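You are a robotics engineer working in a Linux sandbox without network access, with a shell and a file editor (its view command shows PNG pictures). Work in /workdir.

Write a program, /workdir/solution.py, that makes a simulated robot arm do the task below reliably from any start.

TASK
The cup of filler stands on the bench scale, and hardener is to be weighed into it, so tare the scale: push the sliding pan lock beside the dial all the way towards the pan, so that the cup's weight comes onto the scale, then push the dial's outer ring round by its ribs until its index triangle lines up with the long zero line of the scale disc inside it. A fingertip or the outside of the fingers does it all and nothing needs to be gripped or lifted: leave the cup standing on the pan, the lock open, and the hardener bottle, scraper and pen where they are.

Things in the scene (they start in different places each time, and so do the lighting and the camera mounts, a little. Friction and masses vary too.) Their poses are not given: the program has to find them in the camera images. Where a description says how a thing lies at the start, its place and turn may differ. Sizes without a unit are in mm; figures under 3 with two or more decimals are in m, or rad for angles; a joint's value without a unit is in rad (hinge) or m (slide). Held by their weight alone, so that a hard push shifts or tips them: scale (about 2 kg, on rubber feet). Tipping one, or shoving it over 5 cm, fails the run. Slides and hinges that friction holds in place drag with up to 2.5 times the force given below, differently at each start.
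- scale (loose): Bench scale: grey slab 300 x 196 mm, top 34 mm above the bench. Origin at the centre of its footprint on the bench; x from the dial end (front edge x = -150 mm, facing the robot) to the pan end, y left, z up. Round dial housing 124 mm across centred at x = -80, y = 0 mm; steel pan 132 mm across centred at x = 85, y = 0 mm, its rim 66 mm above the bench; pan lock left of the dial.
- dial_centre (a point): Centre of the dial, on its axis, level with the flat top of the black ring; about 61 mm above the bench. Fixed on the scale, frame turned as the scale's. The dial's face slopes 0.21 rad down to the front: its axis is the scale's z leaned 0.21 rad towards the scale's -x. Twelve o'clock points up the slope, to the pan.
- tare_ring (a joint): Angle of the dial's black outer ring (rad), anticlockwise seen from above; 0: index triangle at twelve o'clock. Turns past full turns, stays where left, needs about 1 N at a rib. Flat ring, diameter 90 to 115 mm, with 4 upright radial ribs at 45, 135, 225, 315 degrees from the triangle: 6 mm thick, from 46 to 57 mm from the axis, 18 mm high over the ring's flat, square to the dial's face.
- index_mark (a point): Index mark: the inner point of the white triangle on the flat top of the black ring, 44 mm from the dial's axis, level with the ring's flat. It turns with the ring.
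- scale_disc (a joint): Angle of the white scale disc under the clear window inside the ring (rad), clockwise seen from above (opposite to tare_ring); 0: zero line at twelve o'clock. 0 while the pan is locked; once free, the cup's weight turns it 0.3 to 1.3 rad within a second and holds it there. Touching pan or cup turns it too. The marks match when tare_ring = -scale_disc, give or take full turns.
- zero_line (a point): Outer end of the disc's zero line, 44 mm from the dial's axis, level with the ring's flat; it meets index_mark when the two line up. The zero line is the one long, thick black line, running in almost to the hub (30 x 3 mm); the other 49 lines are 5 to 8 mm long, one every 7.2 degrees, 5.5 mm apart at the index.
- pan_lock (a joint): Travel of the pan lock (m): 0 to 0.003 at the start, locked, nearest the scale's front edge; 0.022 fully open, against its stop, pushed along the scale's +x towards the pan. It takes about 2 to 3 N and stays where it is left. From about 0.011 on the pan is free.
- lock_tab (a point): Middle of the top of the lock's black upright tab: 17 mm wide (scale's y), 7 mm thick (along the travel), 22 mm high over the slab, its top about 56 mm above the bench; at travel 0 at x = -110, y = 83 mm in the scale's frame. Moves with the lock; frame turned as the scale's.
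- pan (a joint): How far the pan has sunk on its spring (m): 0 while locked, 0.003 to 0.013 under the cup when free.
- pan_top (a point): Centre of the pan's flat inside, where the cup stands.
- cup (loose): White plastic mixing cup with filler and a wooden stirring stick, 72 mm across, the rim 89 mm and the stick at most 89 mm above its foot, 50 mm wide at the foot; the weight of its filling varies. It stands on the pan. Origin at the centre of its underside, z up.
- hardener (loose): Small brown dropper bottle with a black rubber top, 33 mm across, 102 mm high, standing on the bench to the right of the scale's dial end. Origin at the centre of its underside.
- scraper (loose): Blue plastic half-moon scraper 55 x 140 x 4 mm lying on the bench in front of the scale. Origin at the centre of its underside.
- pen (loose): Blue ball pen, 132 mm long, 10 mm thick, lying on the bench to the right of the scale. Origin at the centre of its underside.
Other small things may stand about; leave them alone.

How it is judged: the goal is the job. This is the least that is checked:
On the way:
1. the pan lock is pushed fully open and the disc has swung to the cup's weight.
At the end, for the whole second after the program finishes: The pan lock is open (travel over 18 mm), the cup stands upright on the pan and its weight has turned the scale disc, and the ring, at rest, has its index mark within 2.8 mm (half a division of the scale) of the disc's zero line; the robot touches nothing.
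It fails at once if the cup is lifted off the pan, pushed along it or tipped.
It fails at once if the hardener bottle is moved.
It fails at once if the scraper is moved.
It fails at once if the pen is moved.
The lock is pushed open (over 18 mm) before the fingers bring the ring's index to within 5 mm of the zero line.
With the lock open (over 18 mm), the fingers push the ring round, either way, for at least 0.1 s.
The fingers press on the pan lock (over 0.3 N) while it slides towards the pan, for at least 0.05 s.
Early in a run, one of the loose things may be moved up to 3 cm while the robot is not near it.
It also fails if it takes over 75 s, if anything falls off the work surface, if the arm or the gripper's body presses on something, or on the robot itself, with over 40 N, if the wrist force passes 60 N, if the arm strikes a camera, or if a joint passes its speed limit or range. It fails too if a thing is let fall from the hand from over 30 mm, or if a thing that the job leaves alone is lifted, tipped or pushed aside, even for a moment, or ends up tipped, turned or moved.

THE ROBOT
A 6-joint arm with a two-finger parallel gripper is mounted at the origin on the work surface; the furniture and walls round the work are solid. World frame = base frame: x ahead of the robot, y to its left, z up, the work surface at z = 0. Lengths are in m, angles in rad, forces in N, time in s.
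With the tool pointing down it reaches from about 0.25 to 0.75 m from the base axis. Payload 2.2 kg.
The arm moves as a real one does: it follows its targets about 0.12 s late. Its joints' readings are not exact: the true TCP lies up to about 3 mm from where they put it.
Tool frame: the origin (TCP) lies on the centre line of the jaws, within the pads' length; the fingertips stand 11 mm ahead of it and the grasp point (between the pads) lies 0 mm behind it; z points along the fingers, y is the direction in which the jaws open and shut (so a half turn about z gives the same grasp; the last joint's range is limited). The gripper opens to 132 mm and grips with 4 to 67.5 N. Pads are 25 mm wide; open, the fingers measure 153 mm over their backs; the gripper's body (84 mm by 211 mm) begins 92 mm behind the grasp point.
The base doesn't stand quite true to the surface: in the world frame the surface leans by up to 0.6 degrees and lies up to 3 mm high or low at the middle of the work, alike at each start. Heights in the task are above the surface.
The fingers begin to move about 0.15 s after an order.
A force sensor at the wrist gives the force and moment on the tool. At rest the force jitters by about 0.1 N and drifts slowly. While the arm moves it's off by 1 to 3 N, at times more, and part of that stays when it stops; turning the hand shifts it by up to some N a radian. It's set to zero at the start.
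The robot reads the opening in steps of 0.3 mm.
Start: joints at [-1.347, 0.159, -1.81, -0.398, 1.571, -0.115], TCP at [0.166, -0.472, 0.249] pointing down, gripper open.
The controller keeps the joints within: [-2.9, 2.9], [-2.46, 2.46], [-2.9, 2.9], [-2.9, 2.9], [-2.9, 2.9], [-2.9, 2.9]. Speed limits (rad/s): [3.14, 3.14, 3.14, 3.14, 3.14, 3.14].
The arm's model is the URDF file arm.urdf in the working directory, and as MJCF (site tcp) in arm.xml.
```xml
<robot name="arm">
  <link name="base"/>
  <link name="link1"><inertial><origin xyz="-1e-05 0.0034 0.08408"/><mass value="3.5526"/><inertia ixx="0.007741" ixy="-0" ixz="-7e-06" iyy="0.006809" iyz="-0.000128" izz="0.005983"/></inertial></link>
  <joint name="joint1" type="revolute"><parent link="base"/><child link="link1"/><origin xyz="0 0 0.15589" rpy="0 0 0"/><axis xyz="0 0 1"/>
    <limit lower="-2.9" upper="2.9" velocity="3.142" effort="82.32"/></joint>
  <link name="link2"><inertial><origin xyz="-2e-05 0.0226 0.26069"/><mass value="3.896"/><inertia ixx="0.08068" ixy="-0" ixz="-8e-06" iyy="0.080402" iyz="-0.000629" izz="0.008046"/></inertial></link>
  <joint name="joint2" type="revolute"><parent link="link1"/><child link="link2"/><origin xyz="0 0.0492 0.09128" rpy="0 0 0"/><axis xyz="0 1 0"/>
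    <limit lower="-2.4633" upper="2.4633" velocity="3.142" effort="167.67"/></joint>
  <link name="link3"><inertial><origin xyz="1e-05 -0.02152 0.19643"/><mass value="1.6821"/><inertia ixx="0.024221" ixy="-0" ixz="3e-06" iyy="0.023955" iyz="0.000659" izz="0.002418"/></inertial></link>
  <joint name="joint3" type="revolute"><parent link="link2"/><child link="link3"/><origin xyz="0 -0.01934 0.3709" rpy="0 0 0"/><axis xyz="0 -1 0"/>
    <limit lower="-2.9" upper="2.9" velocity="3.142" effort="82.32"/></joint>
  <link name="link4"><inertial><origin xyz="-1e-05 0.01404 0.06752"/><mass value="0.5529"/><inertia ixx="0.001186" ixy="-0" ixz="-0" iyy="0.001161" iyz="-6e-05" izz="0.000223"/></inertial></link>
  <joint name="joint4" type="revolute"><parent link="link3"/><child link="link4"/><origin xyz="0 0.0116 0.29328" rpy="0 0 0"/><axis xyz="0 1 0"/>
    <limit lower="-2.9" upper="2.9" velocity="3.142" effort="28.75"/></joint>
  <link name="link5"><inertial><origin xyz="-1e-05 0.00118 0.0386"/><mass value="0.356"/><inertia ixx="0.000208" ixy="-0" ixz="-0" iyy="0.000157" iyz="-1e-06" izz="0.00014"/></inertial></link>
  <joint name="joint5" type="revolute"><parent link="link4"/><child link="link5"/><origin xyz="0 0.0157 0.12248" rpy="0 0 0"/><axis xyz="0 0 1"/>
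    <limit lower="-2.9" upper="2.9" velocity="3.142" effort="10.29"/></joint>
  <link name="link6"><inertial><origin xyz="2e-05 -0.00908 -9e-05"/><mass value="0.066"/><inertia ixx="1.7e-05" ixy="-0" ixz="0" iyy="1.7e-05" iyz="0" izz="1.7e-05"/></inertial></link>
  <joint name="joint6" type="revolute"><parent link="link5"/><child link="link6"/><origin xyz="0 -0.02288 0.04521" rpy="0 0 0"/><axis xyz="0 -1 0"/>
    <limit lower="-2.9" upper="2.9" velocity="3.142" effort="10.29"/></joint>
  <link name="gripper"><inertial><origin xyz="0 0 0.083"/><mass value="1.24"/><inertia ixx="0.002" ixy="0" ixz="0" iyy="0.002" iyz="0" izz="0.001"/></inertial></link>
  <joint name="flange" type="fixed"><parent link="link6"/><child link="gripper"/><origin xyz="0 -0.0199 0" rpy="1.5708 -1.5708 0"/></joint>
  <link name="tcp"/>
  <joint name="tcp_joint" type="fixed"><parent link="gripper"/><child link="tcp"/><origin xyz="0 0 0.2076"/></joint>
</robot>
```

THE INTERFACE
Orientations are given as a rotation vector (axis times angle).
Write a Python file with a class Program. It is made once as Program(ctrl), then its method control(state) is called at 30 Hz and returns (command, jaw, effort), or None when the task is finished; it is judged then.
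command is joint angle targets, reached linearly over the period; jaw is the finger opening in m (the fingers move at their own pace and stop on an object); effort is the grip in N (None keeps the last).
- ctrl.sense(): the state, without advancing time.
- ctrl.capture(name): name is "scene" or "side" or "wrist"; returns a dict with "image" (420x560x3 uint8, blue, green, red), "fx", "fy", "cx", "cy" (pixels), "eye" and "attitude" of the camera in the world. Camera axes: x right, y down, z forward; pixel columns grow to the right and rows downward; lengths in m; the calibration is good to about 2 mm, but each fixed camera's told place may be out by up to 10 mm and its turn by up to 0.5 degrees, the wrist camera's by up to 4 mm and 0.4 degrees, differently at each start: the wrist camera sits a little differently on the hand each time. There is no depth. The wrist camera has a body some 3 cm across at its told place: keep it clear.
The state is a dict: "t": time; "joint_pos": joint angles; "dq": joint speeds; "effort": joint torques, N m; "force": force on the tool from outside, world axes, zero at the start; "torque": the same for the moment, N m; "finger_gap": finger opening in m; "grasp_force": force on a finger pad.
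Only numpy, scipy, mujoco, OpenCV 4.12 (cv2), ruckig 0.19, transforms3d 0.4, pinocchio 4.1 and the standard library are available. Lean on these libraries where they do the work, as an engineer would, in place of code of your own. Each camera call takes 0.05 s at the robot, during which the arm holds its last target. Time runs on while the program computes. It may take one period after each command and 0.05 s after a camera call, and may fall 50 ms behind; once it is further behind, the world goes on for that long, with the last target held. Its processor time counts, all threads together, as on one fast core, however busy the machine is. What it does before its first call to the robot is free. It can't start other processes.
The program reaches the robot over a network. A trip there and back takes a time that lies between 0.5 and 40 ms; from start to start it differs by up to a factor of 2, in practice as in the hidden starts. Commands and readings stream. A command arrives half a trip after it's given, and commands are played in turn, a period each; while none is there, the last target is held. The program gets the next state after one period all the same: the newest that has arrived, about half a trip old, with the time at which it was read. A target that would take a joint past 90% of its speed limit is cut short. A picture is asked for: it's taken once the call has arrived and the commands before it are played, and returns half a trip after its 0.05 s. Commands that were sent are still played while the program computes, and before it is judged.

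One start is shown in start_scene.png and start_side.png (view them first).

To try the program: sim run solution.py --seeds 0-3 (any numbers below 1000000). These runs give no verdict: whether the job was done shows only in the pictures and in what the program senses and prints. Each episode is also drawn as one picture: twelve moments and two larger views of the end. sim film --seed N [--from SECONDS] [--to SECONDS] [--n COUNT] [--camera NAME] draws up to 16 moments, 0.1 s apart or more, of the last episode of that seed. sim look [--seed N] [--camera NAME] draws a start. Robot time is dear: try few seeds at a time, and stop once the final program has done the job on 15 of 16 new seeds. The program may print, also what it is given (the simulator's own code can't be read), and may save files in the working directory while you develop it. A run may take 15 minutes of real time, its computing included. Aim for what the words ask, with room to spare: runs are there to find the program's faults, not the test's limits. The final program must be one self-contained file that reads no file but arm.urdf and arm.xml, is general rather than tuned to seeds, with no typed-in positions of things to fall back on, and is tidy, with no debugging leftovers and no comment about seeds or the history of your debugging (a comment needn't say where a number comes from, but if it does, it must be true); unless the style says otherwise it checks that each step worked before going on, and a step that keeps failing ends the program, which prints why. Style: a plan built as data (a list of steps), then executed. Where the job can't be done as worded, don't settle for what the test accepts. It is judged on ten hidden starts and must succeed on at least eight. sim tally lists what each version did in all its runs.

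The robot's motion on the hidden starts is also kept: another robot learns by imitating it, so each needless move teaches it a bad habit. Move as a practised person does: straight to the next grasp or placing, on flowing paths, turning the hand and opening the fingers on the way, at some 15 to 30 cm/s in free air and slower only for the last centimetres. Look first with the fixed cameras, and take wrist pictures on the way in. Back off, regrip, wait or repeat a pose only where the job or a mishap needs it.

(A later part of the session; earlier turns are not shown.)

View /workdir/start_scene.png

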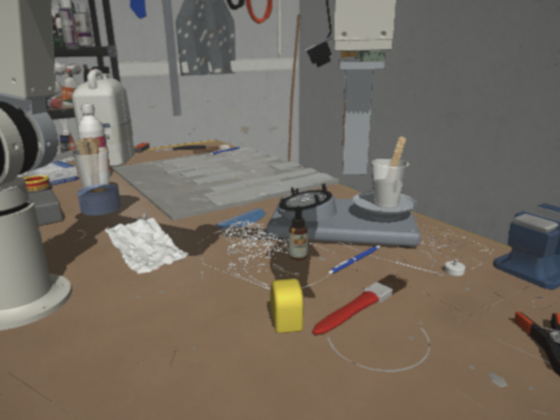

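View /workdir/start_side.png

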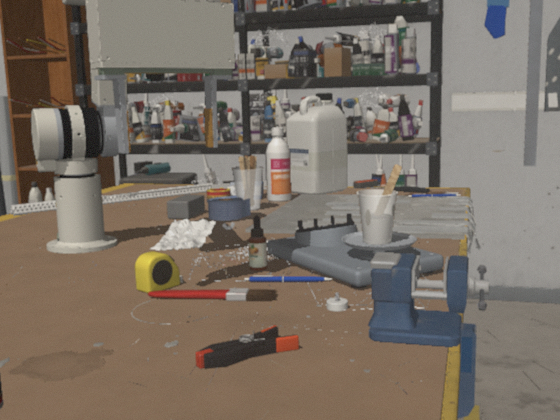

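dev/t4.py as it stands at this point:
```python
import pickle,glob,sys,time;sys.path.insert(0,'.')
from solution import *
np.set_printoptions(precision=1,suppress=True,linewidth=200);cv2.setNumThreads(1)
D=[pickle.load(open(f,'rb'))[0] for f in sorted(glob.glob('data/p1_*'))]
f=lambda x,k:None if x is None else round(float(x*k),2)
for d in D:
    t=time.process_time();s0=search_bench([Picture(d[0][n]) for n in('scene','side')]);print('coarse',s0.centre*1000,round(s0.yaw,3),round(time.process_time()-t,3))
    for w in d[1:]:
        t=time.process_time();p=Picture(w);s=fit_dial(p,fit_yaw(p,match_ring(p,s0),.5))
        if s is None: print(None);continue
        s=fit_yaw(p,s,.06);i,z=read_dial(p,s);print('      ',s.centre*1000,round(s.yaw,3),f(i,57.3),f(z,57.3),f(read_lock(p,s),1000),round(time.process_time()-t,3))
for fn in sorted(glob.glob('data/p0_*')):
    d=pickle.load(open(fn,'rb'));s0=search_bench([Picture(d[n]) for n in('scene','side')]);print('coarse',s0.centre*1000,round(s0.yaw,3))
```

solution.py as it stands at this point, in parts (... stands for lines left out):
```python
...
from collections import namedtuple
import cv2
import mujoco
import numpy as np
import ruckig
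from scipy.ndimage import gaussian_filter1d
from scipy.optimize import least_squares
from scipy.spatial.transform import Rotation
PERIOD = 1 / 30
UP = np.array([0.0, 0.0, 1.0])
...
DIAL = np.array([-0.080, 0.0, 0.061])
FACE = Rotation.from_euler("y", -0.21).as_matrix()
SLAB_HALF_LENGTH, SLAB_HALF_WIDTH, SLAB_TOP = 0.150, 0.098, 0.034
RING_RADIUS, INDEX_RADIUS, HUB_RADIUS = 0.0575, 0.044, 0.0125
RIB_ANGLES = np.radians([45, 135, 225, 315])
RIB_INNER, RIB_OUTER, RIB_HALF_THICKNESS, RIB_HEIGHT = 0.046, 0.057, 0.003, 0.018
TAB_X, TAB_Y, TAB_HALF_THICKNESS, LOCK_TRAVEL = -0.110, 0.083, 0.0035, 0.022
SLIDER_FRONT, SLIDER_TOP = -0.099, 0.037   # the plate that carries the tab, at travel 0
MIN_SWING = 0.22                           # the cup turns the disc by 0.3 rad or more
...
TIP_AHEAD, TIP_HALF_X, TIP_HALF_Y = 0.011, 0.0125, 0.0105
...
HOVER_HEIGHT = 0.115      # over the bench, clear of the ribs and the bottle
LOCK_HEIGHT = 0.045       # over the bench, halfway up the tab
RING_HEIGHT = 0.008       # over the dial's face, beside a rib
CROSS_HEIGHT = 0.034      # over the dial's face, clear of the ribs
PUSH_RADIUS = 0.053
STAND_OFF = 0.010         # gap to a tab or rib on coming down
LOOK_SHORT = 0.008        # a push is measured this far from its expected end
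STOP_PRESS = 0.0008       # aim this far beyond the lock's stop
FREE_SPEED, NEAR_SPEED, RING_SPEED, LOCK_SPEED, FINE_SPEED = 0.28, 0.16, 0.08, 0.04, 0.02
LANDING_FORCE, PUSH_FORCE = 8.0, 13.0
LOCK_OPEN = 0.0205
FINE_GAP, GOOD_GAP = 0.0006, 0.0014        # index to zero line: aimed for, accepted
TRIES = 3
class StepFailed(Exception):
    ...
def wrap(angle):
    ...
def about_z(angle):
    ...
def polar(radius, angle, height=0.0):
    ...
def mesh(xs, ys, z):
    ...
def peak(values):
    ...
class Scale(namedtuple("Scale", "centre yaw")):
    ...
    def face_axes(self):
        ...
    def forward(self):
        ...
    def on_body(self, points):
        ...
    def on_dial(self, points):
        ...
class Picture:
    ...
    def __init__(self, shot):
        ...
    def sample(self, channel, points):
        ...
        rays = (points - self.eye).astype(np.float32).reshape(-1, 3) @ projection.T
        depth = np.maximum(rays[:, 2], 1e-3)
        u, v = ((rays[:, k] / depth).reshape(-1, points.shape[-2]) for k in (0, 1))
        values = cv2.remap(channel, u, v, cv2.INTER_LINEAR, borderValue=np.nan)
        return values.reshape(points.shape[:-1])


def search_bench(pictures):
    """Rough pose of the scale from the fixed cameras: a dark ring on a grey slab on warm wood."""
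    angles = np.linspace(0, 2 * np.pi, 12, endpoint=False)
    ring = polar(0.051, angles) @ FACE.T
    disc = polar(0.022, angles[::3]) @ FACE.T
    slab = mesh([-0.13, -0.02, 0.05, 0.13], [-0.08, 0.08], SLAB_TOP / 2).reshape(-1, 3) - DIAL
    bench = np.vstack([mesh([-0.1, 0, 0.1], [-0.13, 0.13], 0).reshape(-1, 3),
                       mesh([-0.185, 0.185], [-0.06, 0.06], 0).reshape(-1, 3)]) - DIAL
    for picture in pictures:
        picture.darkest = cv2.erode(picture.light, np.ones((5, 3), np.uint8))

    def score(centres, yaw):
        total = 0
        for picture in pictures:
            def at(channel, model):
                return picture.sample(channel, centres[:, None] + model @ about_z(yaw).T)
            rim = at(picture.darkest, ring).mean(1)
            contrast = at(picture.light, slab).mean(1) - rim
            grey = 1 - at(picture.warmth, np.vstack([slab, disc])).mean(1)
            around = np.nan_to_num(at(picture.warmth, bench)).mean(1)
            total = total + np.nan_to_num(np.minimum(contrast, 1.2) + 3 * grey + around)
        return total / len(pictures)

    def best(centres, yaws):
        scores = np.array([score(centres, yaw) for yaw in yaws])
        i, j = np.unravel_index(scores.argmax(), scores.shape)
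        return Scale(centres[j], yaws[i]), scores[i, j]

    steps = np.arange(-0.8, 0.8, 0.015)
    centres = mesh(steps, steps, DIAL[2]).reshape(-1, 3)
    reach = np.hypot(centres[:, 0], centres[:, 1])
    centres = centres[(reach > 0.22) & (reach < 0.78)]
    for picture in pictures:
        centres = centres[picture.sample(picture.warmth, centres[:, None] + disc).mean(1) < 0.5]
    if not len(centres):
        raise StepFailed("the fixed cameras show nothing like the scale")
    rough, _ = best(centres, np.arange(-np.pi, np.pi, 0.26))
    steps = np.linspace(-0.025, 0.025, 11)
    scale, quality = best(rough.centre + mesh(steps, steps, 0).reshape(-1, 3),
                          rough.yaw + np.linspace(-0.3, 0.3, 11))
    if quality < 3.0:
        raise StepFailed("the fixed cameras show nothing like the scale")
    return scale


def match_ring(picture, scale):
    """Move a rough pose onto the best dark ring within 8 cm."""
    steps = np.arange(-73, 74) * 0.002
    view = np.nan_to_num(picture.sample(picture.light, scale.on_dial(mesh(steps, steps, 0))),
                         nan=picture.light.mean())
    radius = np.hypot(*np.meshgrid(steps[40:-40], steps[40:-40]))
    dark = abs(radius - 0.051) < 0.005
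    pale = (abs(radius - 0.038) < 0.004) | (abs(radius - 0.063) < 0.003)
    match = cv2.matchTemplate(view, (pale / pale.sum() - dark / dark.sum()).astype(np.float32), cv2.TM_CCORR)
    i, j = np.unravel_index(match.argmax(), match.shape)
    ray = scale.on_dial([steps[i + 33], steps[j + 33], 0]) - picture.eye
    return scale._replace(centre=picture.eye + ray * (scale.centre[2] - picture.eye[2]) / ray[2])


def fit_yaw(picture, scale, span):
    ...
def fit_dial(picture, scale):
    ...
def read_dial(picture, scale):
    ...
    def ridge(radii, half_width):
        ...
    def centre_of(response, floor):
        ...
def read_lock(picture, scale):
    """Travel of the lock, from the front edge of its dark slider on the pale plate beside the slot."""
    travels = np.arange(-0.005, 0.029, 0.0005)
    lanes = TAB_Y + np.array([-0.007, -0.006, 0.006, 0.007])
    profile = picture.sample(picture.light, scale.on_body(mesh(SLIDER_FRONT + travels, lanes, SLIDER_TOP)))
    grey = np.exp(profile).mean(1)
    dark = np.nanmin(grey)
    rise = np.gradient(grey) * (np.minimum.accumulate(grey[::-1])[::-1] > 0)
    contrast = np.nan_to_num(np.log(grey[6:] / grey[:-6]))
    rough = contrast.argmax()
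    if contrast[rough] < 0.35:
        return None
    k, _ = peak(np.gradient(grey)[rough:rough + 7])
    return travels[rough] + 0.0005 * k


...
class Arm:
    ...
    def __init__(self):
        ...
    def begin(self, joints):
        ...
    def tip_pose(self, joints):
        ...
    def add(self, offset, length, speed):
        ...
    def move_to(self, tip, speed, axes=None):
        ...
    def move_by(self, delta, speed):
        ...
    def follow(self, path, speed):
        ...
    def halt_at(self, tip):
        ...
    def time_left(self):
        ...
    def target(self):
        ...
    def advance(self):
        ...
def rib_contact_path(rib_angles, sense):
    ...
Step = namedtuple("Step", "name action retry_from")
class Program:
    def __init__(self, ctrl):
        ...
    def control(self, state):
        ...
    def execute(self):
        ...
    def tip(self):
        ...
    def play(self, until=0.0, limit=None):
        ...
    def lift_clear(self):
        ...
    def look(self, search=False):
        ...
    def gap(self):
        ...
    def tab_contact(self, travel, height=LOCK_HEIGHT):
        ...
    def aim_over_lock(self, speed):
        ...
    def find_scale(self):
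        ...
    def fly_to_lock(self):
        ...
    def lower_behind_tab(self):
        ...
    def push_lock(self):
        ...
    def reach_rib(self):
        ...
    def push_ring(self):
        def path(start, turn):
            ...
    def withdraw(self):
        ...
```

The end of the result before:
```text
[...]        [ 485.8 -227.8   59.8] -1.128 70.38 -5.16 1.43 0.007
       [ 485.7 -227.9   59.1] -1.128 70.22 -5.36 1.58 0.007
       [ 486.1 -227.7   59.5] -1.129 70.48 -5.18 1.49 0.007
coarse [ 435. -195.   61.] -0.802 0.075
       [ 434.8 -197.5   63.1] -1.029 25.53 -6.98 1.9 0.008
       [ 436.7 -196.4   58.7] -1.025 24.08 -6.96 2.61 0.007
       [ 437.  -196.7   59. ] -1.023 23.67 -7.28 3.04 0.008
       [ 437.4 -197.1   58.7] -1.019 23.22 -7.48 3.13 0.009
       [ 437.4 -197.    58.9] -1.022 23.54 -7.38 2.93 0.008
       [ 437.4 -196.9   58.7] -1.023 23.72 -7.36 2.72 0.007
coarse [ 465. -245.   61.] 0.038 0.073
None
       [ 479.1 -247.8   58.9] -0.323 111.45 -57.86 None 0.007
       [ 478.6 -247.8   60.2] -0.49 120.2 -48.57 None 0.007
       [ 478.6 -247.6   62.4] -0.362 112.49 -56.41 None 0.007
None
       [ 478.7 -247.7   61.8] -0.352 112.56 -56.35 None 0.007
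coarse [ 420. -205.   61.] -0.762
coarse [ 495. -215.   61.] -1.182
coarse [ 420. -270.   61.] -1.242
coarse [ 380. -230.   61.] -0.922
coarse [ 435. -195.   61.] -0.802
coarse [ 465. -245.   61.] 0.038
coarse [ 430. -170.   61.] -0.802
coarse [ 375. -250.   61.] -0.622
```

```bash
cd /workdir; python - <<'E'
s=open('solution.py').read()
a=s.index('def search_bench');b=s.index('def match_ring')
s=s[:a]+'''def search_bench(pictures):
    """Rough pose of the scale from the fixed cameras: a dark ring on a grey slab on warm wood."""
    angles = np.linspace(0, 2 * np.pi, 12, endpoint=False)
    ring = polar(0.051, angles) @ FACE.T
    disc = polar(0.022, angles[::3]) @ FACE.T
    along, across = np.linspace(-0.13, 0.13, 5), np.linspace(-0.07, 0.07, 3)

    def border(margin, height):
        sides = mesh(along, np.array([-1, 1]) * (SLAB_HALF_WIDTH + margin), height)
        ends = mesh(np.array([-1, 1]) * (SLAB_HALF_LENGTH + margin), across, height)
        return np.vstack([sides.reshape(-1, 3), ends.reshape(-1, 3)]) - DIAL

    slab, bench = border(-0.008, SLAB_TOP / 2), border(0.025, 0)
    darkest = [cv2.erode(picture.light, np.ones((5, 3), np.uint8)) for picture in pictures]

    def score(centres, yaw):
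        total = 0
        for picture, dark in zip(pictures, darkest):
            def at(channel, model):
                return picture.sample(channel, centres[:, None] + model @ about_z(yaw).T)
            contrast = at(picture.light, disc).mean(1) - at(dark, ring).mean(1)
            inside, outside = at(picture.warmth, slab), at(picture.warmth, bench)
            outline = np.nan_to_num((1 - inside) * (0.3 + outside)).mean(1)
            total = total + 0.5 * np.nan_to_num(np.minimum(contrast, 0.8)) + outline
        return total / len(pictures)

    def best(centres, yaws):
        scores = np.array([score(centres, yaw) for yaw in yaws])
        i, j = np.unravel_index(scores.argmax(), scores.shape)
        return Scale(centres[j], yaws[i]), scores[i, j]

    steps = np.arange(-0.8, 0.8, 0.012)
    centres = mesh(steps, steps, DIAL[2]).reshape(-1, 3)
    reach = np.hypot(centres[:, 0], centres[:, 1])
    centres = centres[(reach > 0.22) & (reach < 0.78)]
    for picture, dark in zip(pictures, darkest):
        near = centres[:, None] + np.vstack([disc, ring * [1, 1, 0]])
        grey = picture.sample(picture.warmth, near).mean(1) < 0.5
        centres = centres[grey & (picture.sample(dark, near).min(1) < np.median(picture.light) - 0.4)]
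        if not len(centres):
            raise StepFailed("the fixed cameras show nothing like the scale")
    rough, _ = best(centres, np.arange(-np.pi, np.pi, 0.2))
    steps = np.linspace(-0.025, 0.025, 11)
    scale, quality = best(rough.centre + mesh(steps, steps, 0).reshape(-1, 3),
                          rough.yaw + np.linspace(-0.25, 0.25, 11))
    print(len(centres),quality)
    if quality < 0.0:
        raise StepFailed("the fixed cameras show nothing like the scale")
    return scale


'''+s[b:]
open('solution.py','w').write(s)
E
OMP_NUM_THREADS=1 python dev/t4.py | grep -v '^   '
```

```text
501 1.1154678
coarse [ 381. -231.   61.] -0.892 0.054
774 1.1971587
coarse [ 421. -210.   61.] -0.992 0.064
711 1.1140285
coarse [ 412. -265.   61.] -1.192 0.06
1230 1.0757366
coarse [ 494. -219.   61.] -1.192 0.09
602 1.0232835
coarse [ 441. -200.   61.] -0.842 0.055
794 1.1048295
coarse [ 479. -229.   61.] -1.292 0.063
774 1.1971587
coarse [ 421. -210.   61.] -0.992
1230 1.0757366
coarse [ 494. -219.   61.] -1.192
711 1.1140285
coarse [ 412. -265.   61.] -1.192
501 1.1154678
coarse [ 381. -231.   61.] -0.892
602 1.0232835
coarse [ 441. -200.   61.] -0.842
794 1.1048295
coarse [ 479. -229.   61.] -1.292
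778 1.0446212
coarse [ 424. -193.   61.] -0.992
599 1.1209137
coarse [ 366. -265.   61.] -1.092
```

```bash
cd /workdir; python - <<'E'
s=open('solution.py').read()
s=s.replace("    print(len(centres),quality)\n    if quality < 0.0:","    if quality < 0.7:")
s=s.replace('''    dark = np.nanmin(grey)
    rise = np.gradient(grey) * (np.minimum.accumulate(grey[::-1])[::-1] > 0)
''','')
open('solution.py','w').write(s)
E
cat > dev/tail.py <<'E'

import pickle,time
_P=Program
class _C:
    def __init__(s,c,o): s.c=c;s.o=o
    def capture(s,n):
        w=s.c.capture(n);s.o.shots.append((n,s.o.state['t'],w));return w
class Program(_P):
    def __init__(s,ctrl):
        s.shots=[];s.log=[];s.looks=[];super().__init__(_C(ctrl,s))
    def look(s,*a,**k):
        try: r=super().look(*a,**k)
        except StepFailed as e:
            print('  look failed',s.state['t'],e);raise
        f=lambda x,k:None if x is None else round(float(x*k),2)
        s.looks.append((len(s.shots)-1,tuple(s.scale)))
        loc=about_z(s.scale.yaw).T@(r-s.scale.centre)+DIAL
        print(f"  t={s.state['t']:.2f}",(s.scale.centre*1000).round(1),round(s.scale.yaw,3),'idx',f(s.index,57.3),'zero',f(s.zero,57.3),'lock',f(s.travel_seen,1000),'tip',(loc*1000).round(1),'F',s.state['force'].round(1))
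        return r
    def control(s,st):
        r=super().control(st)
        s.log.append((st,None if r is None else r[0].copy()))
        if r is None:
            n=f'/workdir/data/r_{time.time_ns()}.pkl';print(n)
            pickle.dump((s.shots,s.log,s.looks),open(n,'wb'))
        return r
E
cat solution.py dev/tail.py > dev/dbg.py; sim run dev/dbg.py --seeds 0-1
```

```text
seed 0: ran (12.67 s)
  peaks (forces smoothed over 0.04 s; joint_speed as a share of its limit): {'wrist_N': 2.86, 'joint_speed': 0.27}
  printed:
      t=1.57 [ 373.4 -221.8   62.6] -0.955 idx 83.15 zero -4.54 lock 2.88 tip [-79.7 -70.2 163.1] F [-1.5  0.2 -0.1]
      t=2.29 [ 373.7 -223.    61. ] -0.953 idx 82.26 zero -4.47 lock 3.84 tip [-136.8   76.3  119.1] F [ 0.1  1.4 -0.3]
      t=3.99 [ 374.  -223.2   61.5] -0.948 idx 82.04 zero -5.31 lock 8.85 tip [-112.9   83.3   44.6] F [-1.7  2.3  1.3]
      t=5.18 [ 374.  -223.2   61.9] -0.949 idx 82.45 zero -32.23 lock 22.63 tip [-99.1  82.9  44.1] F [-0.9  1.6  0.5]
      t=5.67 [ 373.9 -223.1   61.7] -0.955 idx 82.72 zero -31.96 lock 22.2 tip [-102.2   81.2   59.5] F [ 0.1 -0.  -0.1]
      t=8.80 [ 373.6 -222.4   61.3] -0.949 idx -18.55 zero -32.63 lock 22.94 tip [-122.5  -35.9   60.4] F [-0.5 -0.6 -0.6]
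      t=10.09 [ 373.6 -222.5   60.9] -0.957 idx -32.35 zero -31.98 lock 22.52 tip [-130.9  -23.3   58.9] F [-1.  -1.6  0.1]
      t=11.32 [ 373.6 -222.2   60.6] -0.962 idx -32.16 zero -31.77 lock 21.98 tip [-140.1  -30.   106.6] F [-1.2 -0.4 -0.6]
    Tared: index 0.3 mm from the zero line, lock at 22.6 mm.
    /workdir/data/r_1799214032351499208.pkl
seed 1: ran (13.22 s)
  peaks (forces smoothed over 0.04 s; joint_speed as a share of its limit): {'wrist_N': 8.54, 'joint_speed': 0.24}
  printed:
      t=1.73 [ 414.4 -195.1   63.2] -1.024 idx 151.26 zero -3.81 lock 2.98 tip [-71.  -67.3 158. ] F [-1.2  0.2  0.1]
      t=2.45 [ 415.1 -195.3   62.6] -1.021 idx 151.42 zero -3.88 lock 3.9 tip [-136.2   75.4  118. ] F [0.4 0.6 0.2]
      t=4.13 [ 415.8 -195.3   62.9] -1.021 idx 152.01 zero -4.93 lock 8.67 tip [-113.7   82.8   44.8] F [-0.7  3.5  2.1]
      t=5.32 [ 415.9 -195.4   63. ] -1.023 idx 152.16 zero -28.71 lock 22.55 tip [-99.8  82.3  44.5] F [0.9 4.3 2.1]
      t=5.81 [ 415.6 -195.5   62.8] -1.021 idx 151.88 zero -28.65 lock 22.67 tip [-102.1   80.3   59.7] F [-0.4 -0.4 -0.4]
      t=9.62 [ 415.  -195.3   61.6] -1.027 idx -43.48 zero -28.36 lock 22.66 tip [-134.3   10.    58.8] F [ 2.7 -0.5  1.4]
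      t=10.71 [ 415.  -195.2   61.7] -1.023 idx -28.94 zero -28.47 lock 22.99 tip [-136.3   -2.1   58.2] F [3.2 1.2 0.4]
      t=11.87 [ 414.8 -195.1   61.6] -1.027 idx -28.68 zero -28.41 lock 22.96 tip [-1.460e+02  1.000e-01  1.071e+02] F [-0.1  0.4  0.2]
    Tared: index 0.2 mm from the zero line, lock at 22.6 mm.
    /workdir/data/r_1799214032532645857.pkl
seed 0 drawn, picture: /workdir/pics/film_16_0.png
seed 1 drawn, picture: /workdir/pics/film_16_1.png
2 run
```

View /workdir/pics/film_16_1.png

```bash
cd /workdir; cat > dev/plot.py <<'E'
import pickle,glob,sys;sys.path.insert(0,'.')
from solution import *
np.set_printoptions(precision=1,suppress=True,linewidth=200)
arm=Arm();rows=[];ims=[]
for fn in sorted(glob.glob('data/r_*'))[-int(sys.argv[1]):]:
    shots,log,looks=pickle.load(open(fn,'rb'));sc=Scale(*looks[min(2,len(looks)-1)][1])
    t=np.array([l[0]['t'] for l in log]);Rz=about_z(sc.yaw)
    P=np.array([Rz.T@(arm.tip_pose(l[0]['joint_pos'])[0]-sc.centre)+DIAL for l in log]);F=np.array([Rz.T@l[0]['force'] for l in log])
    v=np.linalg.norm(np.gradient(P,t,axis=0),axis=1)
    im=np.full((300,1600,3),255,'u1')
    def pl(y,c):cv2.polylines(im,[np.c_[t*90,y].astype('i4')],False,c,1,cv2.LINE_AA)
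    for k in range(15):cv2.line(im,(k*90,0),(k*90,300),(220,)*3)
    for y in(0,50,100,150,200,250,299):cv2.line(im,(0,y),(1300,y),(220,)*3)
    pl(299-v*500,(0,0,0))
    for k,c in enumerate([(0,0,255),(0,160,0),(255,0,0)]):pl(100-F[:,k]*10,c)
    cv2.polylines(im,[np.c_[1450-P[:,1]*1200,70-P[:,0]*1200].astype('i4')],False,(0,0,0),1,cv2.LINE_AA);cv2.circle(im,(1450,166),69,(0,0,255))
    rows.append(im)
    if len(sys.argv)>2:
        for i in range(len(t)):
            if float(sys.argv[2])<t[i]<float(sys.argv[3]) and i%2==0: print(round(t[i],2),P[i]*1000,(Rz.T@(arm.tip_pose(log[i][1])[0]-sc.centre)+DIAL)*1000,F[i])
    w=[s[2]['image'][40:320,120:520] for s in shots if s[0]=='wrist'][-8:];w+=[w[0]*0]*(8-len(w));ims+=[np.hstack(w[:4]),np.hstack(w[4:])]
cv2.imwrite('pics/a.png',np.vstack(rows));cv2.imwrite('pics/b.png',np.vstack(ims))
E
python dev/plot.py 2 3.3 5.7
```

View /workdir/pics/a.png

View /workdir/pics/b.png

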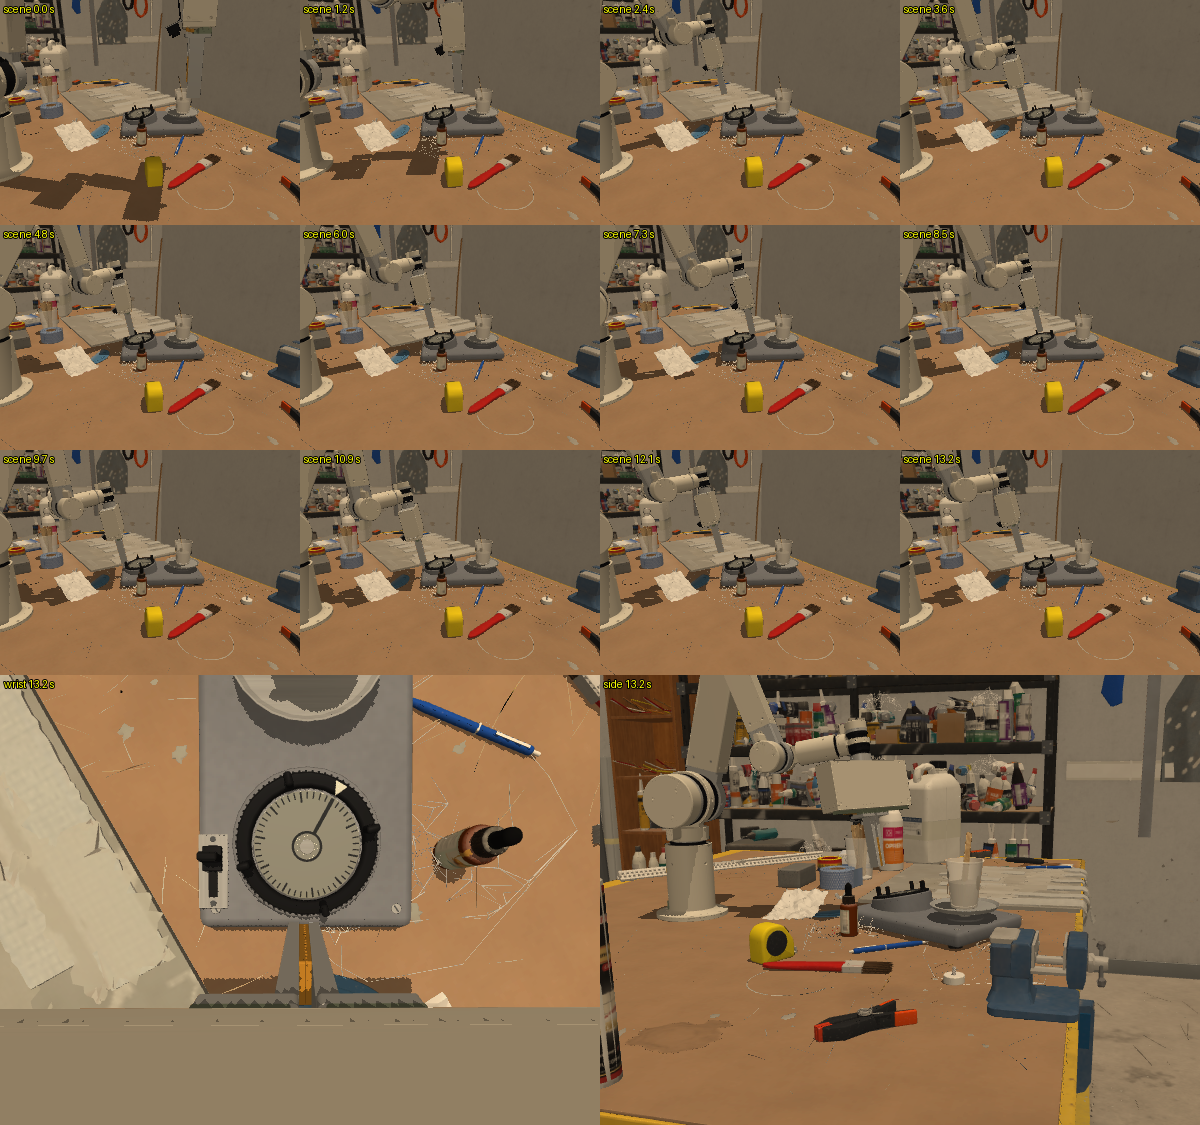

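```text
3.36 [-134.2   84.7   45.5] [-130.8   83.2   44.5] [-0.3 -0.8 -0.4]
3.42 [-134.2   84.7   45.4] [-128.1   83.2   44.5] [-0.7 -0.6 -0.3]
3.49 [-133.4   84.3   45.2] [-125.4   83.2   44.5] [-1.5 -0.5 -0.3]
3.56 [-130.9   84.    45. ] [-122.8   83.2   44.5] [-0.  -0.8 -1. ]
3.62 [-127.6   84.    45. ] [-120.1   83.2   44.5] [-0.3 -1.  -1.5]
3.69 [-124.4   83.9   44.9] [-117.4   83.1   44.5] [-0.3 -0.8 -0.5]
3.76 [-121.4   83.6   44.8] [-114.9   83.1   44.5] [-0.3 -0.3 -0.3]
3.82 [-118.6   83.4   44.7] [-112.9   83.1   44.5] [ 0.1 -0.1 -0.4]
3.89 [-116.2   83.4   44.6] [-111.9   83.1   44.5] [-2.6 -0.3  1. ]
3.96 [-113.9   83.3   44.6] [-111.7   83.1   44.5] [-2.8 -0.3  1. ]
4.08 [-112.    83.3   44.6] [-111.6   83.1   44.5] [-2.5  0.1  1.1]
4.15 [-111.8   83.3   44.6] [-111.3   83.1   44.5] [-2.8  0.3  1.2]
4.22 [-111.7   83.3   44.6] [-110.4   83.1   44.5] [-2.7  0.5  1.5]
4.28 [-111.5   83.3   44.6] [-109.2   83.1   44.5] [-2.8  0.6  1. ]
4.35 [-110.8   83.2   44.6] [-107.9   83.1   44.5] [-2.5  0.2  0.4]
4.42 [-109.7   83.2   44.6] [-106.6   83.1   44.5] [-2.7  0.2  0.7]
4.48 [-108.3   83.2   44.5] [-105.2   83.1   44.5] [-2.4  0.5  0.8]
4.55 [-106.9   83.2   44.5] [-103.9   83.1   44.5] [-2.2  0.8  0.9]
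4.62 [-105.6   83.2   44.5] [-102.6   83.1   44.5] [-2.1  0.1  1.1]
4.68 [-104.2   83.1   44.5] [-101.2   83.1   44.5] [-1.9 -0.3  1.2]
4.75 [-102.9   83.1   44.5] [-100.    83.1   44.5] [-1.9 -0.1  1.3]
4.82 [-101.6   83.1   44.5] [-99.3  83.1  44.5] [-2.   0.3  0.7]
4.88 [-100.4   83.1   44.5] [-99.   83.1  44.5] [-1.7  0.2  1. ]
4.95 [-99.5  83.1  44.5] [-99.   83.1  44.5] [-2.1  0.5  0.7]
5.02 [-99.1  83.1  44.5] [-99.   83.1  44.5] [-1.9  0.2  0.7]
5.08 [-99.   83.1  44.5] [-99.   83.1  44.5] [-2.   0.3  0.7]
5.15 [-99.   83.1  44.5] [-99.   83.1  44.5] [-1.9  0.   0.4]
5.28 [-99.   83.   44.5] [-99.   83.1  44.7] [-1.7 -0.   0.5]
5.34 [-99.   83.1  44.5] [-99.4  83.1  46. ] [-1.7  0.   0.5]
5.41 [-99.1  82.9  44.3] [-100.4   83.1   49.6] [-0.8 -0.7 -0.8]
5.48 [-100.1   82.3   43.4] [-102.2   83.1   55.9] [-0.6 -0.9 -1.4]
5.54 [-101.    81.8   44.9] [-104.4   83.1   63.7] [-0.5 -0.4 -1.4]
5.61 [-101.2   81.7   50.7] [-106.7   83.1   72. ] [-0.8 -0.2 -0.9]
5.68 [-101.6   81.4   58.6] [-108.8   83.1   79.7] [ 0.1  0.1 -0.1]
3.33 [-134.1   83.9   47.7] [-135.8   82.4   44.7] [-0.8  0.  -0.9]
3.4 [-134.4   83.6   46. ] [-134.6   82.4   44.7] [-0.4  0.3  0.1]
3.47 [-134.5   83.5   45.7] [-132.4   82.4   44.7] [-0.6  0.4  0.4]
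3.53 [-134.6   83.4   45.5] [-129.8   82.4   44.7] [-0.8  0.3  0.4]
3.6 [-134.7   83.3   45. ] [-127.2   82.4   44.7] [-0.7  0.7 -0.3]
3.67 [-133.3   83.4   44.9] [-124.5   82.4   44.7] [-1.3  0.2 -0.3]
3.73 [-130.1   83.6   45. ] [-121.8   82.4   44.7] [-0.8  1.  -0.2]
3.8 [-126.7   83.5   45.1] [-119.2   82.4   44.7] [-0.4  1.1  0.2]
3.87 [-123.5   83.3   45. ] [-116.5   82.4   44.7] [-0.7  0.2 -0.3]
3.93 [-120.5   83.    44.9] [-114.2   82.4   44.7] [-0.9  0.  -0.8]
4.0 [-117.8   82.9   44.7] [-112.7   82.4   44.7] [-4.5  0.1  1.9]
4.07 [-115.5   82.9   44.7] [-112.1   82.4   44.7] [-4.   1.   2.5]
4.13 [-113.7   82.8   44.8] [-112.1   82.4   44.7] [-3.4  1.2  2.1]
4.25 [-112.5   82.8   44.8] [-111.9   82.4   44.7] [-3.3  1.5  1.9]
4.32 [-112.3   82.8   44.8] [-111.3   82.4   44.7] [-3.5  1.9  2. ]
4.38 [-112.2   82.8   44.8] [-110.3   82.4   44.7] [-3.9  2.   2.1]
4.45 [-111.6   82.7   44.8] [-109.    82.4   44.7] [-3.8  1.9  2.1]
4.52 [-110.6   82.7   44.8] [-107.6   82.4   44.7] [-3.1  2.7  1.6]
4.58 [-109.3   82.7   44.8] [-106.3   82.4   44.7] [-3.   2.5  2. ]
4.65 [-107.9   82.7   44.8] [-105.    82.4   44.7] [-2.6  2.7  1.9]
4.72 [-106.6   82.7   44.8] [-103.6   82.4   44.7] [-3.1  2.9  1.6]
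4.78 [-105.2   82.6   44.8] [-102.3   82.4   44.7] [-3.1  2.9  1.6]
4.85 [-103.9   82.6   44.8] [-101.    82.4   44.7] [-3.   3.4  2.1]
4.92 [-102.5   82.6   44.7] [-100.1   82.4   44.7] [-3.3  2.9  1.6]
4.98 [-101.3   82.6   44.8] [-99.6  82.4  44.7] [-2.8  2.5  2.1]
5.05 [-100.3   82.5   44.7] [-99.5  82.4  44.7] [-3.2  2.7  1.6]
5.12 [-99.7  82.4  44.7] [-99.5  82.4  44.7] [-3.   3.1  1.7]
5.18 [-99.5  82.4  44.7] [-99.5  82.4  44.7] [-3.2  3.1  2. ]
5.25 [-99.5  82.4  44.7] [-99.5  82.4  44.7] [-3.3  2.9  1.9]
5.32 [-99.5  82.4  44.7] [-99.6  82.4  44.7] [-3.2  3.   2.1]
5.44 [-99.5  82.4  44.7] [-99.7  82.4  45.3] [-3.2  3.1  2.1]
5.51 [-99.6  82.3  44.6] [-100.4   82.4   47.7] [-2.5  2.4  1.9]
5.58 [-100.    81.8   44. ] [-101.8   82.4   52.6] [-0.2  1.   0.6]
5.64 [-101.    80.9   43.8] [-103.8   82.4   59.8] [-0.5  0.9 -1.2]
```

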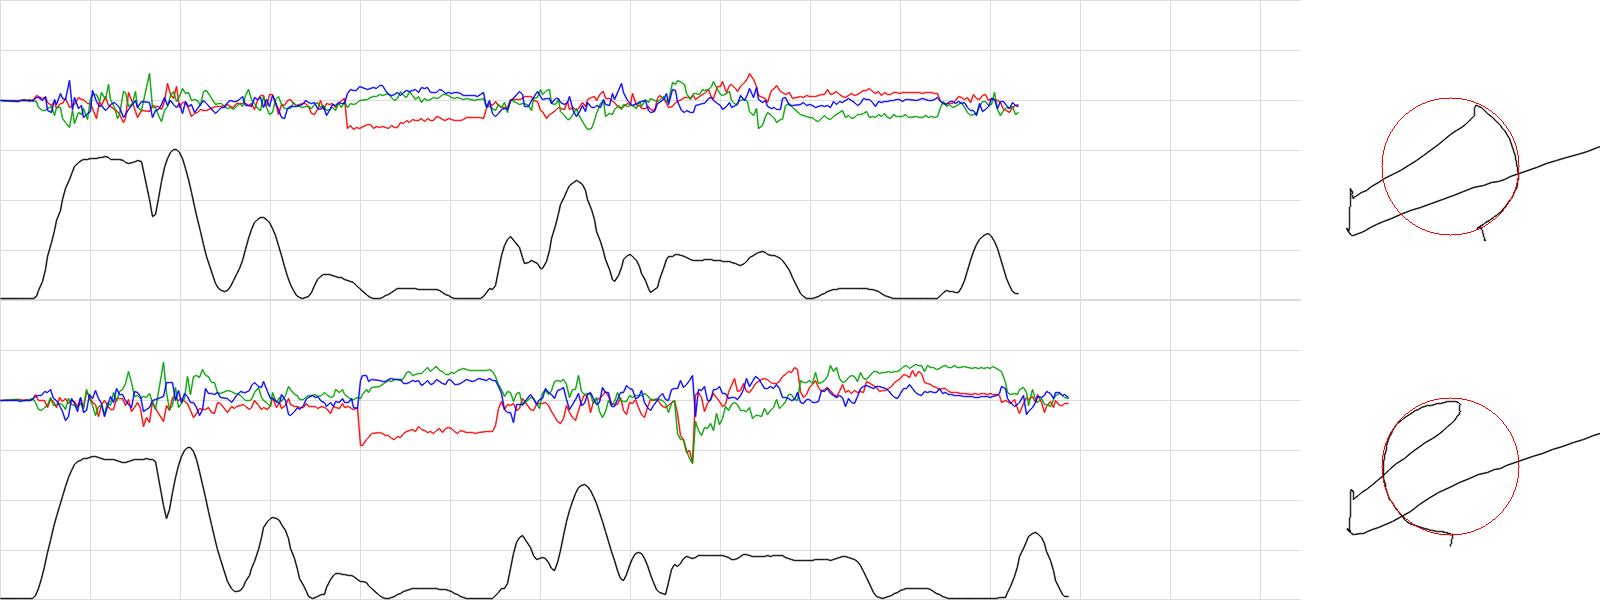

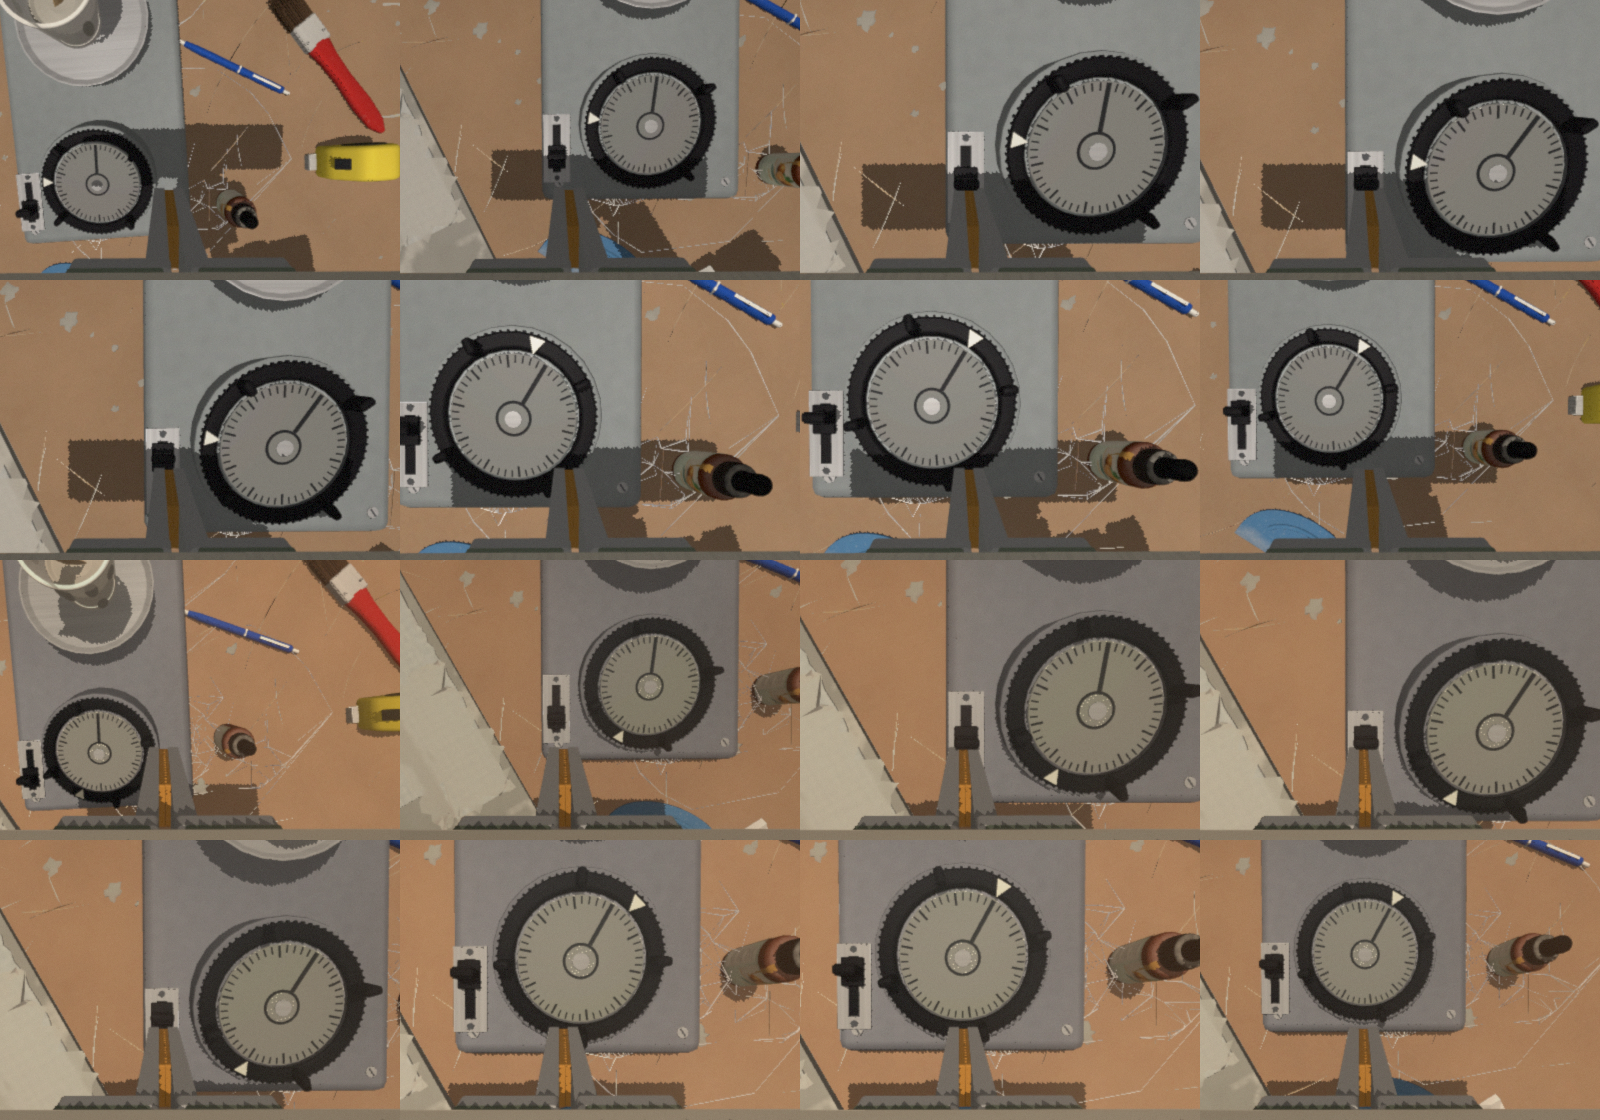

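```bash
cd /workdir; cat > dev/t5.py <<'E'
import pickle,glob,sys,time;sys.path.insert(0,'.')
from solution import *
def tipfind(im,u0=285,v0=222):
    im=im.astype('f4')+8;w=np.log(im[...,2]/im[...,0])[v0-25:v0+45,u0-30:u0+31]
    s=cv2.blur(w,(5,1));strip=s[:,9:-9]-np.maximum(s[:,:-18],s[:,18:])
    col=strip[35:50].mean(0);top=col.argmax();wt=np.maximum(col-col.max()/2,0);u=np.average(np.arange(len(col)),weights=wt)
    c=int(round(u))+9;p=np.minimum(s[:,c-1],9);step=p[4:]-p[:-4];k,h=peak(gaussian_filter1d(step[:45],1))
    return round(u+9+u0-30,1),round(k+2+v0-25,1),round(float(col.max()),2),round(float(h),2)
T=[]
for f in sorted(glob.glob('data/p1_*')):
    d=pickle.load(open(f,'rb'))[0];print(*[tuple(map(float,tipfind(w['image']))) for w in d[1:]]);T.append(d[1]['image'][200:280,255:315])
for f in sorted(glob.glob('data/r_*')):
    d=pickle.load(open(f,'rb'))[0];print(*[tuple(map(float,tipfind(w[2]['image']))) for w in d[3:]])
cv2.imwrite('pics/a.png',cv2.resize(np.hstack(T),None,fx=4.5,fy=4.5,interpolation=cv2.INTER_NEAREST))
E
python dev/t5.py
```

View /workdir/pics/a.png

```text
(289.4, 229.9, 1.0, 0.51) (289.5, 229.9, 1.01, 0.89) (289.4, 228.5, 1.02, 0.92) (289.5, 228.9, 1.01, 0.94) (289.5, 229.8, 1.01, 0.95) (289.5, 228.9, 1.01, 0.95)
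(283.4, 228.7, 0.87, 0.41) (283.4, 227.9, 0.87, 0.76) (283.4, 228.7, 0.87, 0.74) (283.4, 228.0, 0.87, 0.75) (283.4, 228.6, 0.87, 0.73) (283.4, 228.7, 0.87, 0.72)
(288.2, 226.7, 0.97, 0.54) (288.3, 226.4, 1.03, 0.5) (288.2, 227.0, 1.02, 0.83) (288.3, 226.5, 1.01, 0.6) (288.2, 226.3, 1.02, 0.66) (288.3, 226.9, 1.01, 0.81)
(288.8, 230.0, 1.01, 0.47) (288.7, 230.6, 1.0, 0.66) (288.7, 229.9, 1.01, 0.71) (288.8, 230.2, 1.03, 0.53) (288.8, 230.0, 0.99, 0.48) (288.7, 230.1, 1.02, 0.71)
(288.3, 223.6, 0.77, 0.36) (288.3, 223.6, 0.84, 0.78) (288.3, 223.9, 0.84, 0.73) (288.3, 224.1, 0.83, 0.71) (288.3, 223.9, 0.84, 0.75) (288.3, 223.9, 0.83, 0.7)
(290.4, 221.6, 1.02, 0.52) (290.4, 221.7, 1.04, 0.49) (290.4, 221.3, 1.02, 0.6) (290.4, 221.6, 1.03, 0.53) (290.4, 221.4, 0.99, 0.54) (290.4, 221.5, 1.02, 0.72)
(289.5, 230.0, 0.99, 0.91) (289.5, 229.6, 0.99, 0.96) (289.5, 230.0, 1.01, 1.05) (289.5, 229.8, 1.02, 0.96) (289.4, 228.8, 1.0, 0.91) (289.5, 228.6, 1.0, 0.92) (289.5, 228.7, 0.99, 0.94) (289.5, 229.5, 0.99, 0.89)
(283.4, 228.6, 0.86, 0.81) (283.4, 228.7, 0.86, 0.8) (283.4, 229.1, 0.87, 0.66) (283.4, 228.8, 0.86, 0.65) (283.4, 228.2, 0.87, 0.69) (283.4, 227.9, 0.86, 0.75) (283.4, 227.9, 0.88, 0.74) (283.4, 228.5, 0.88, 0.83)
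```

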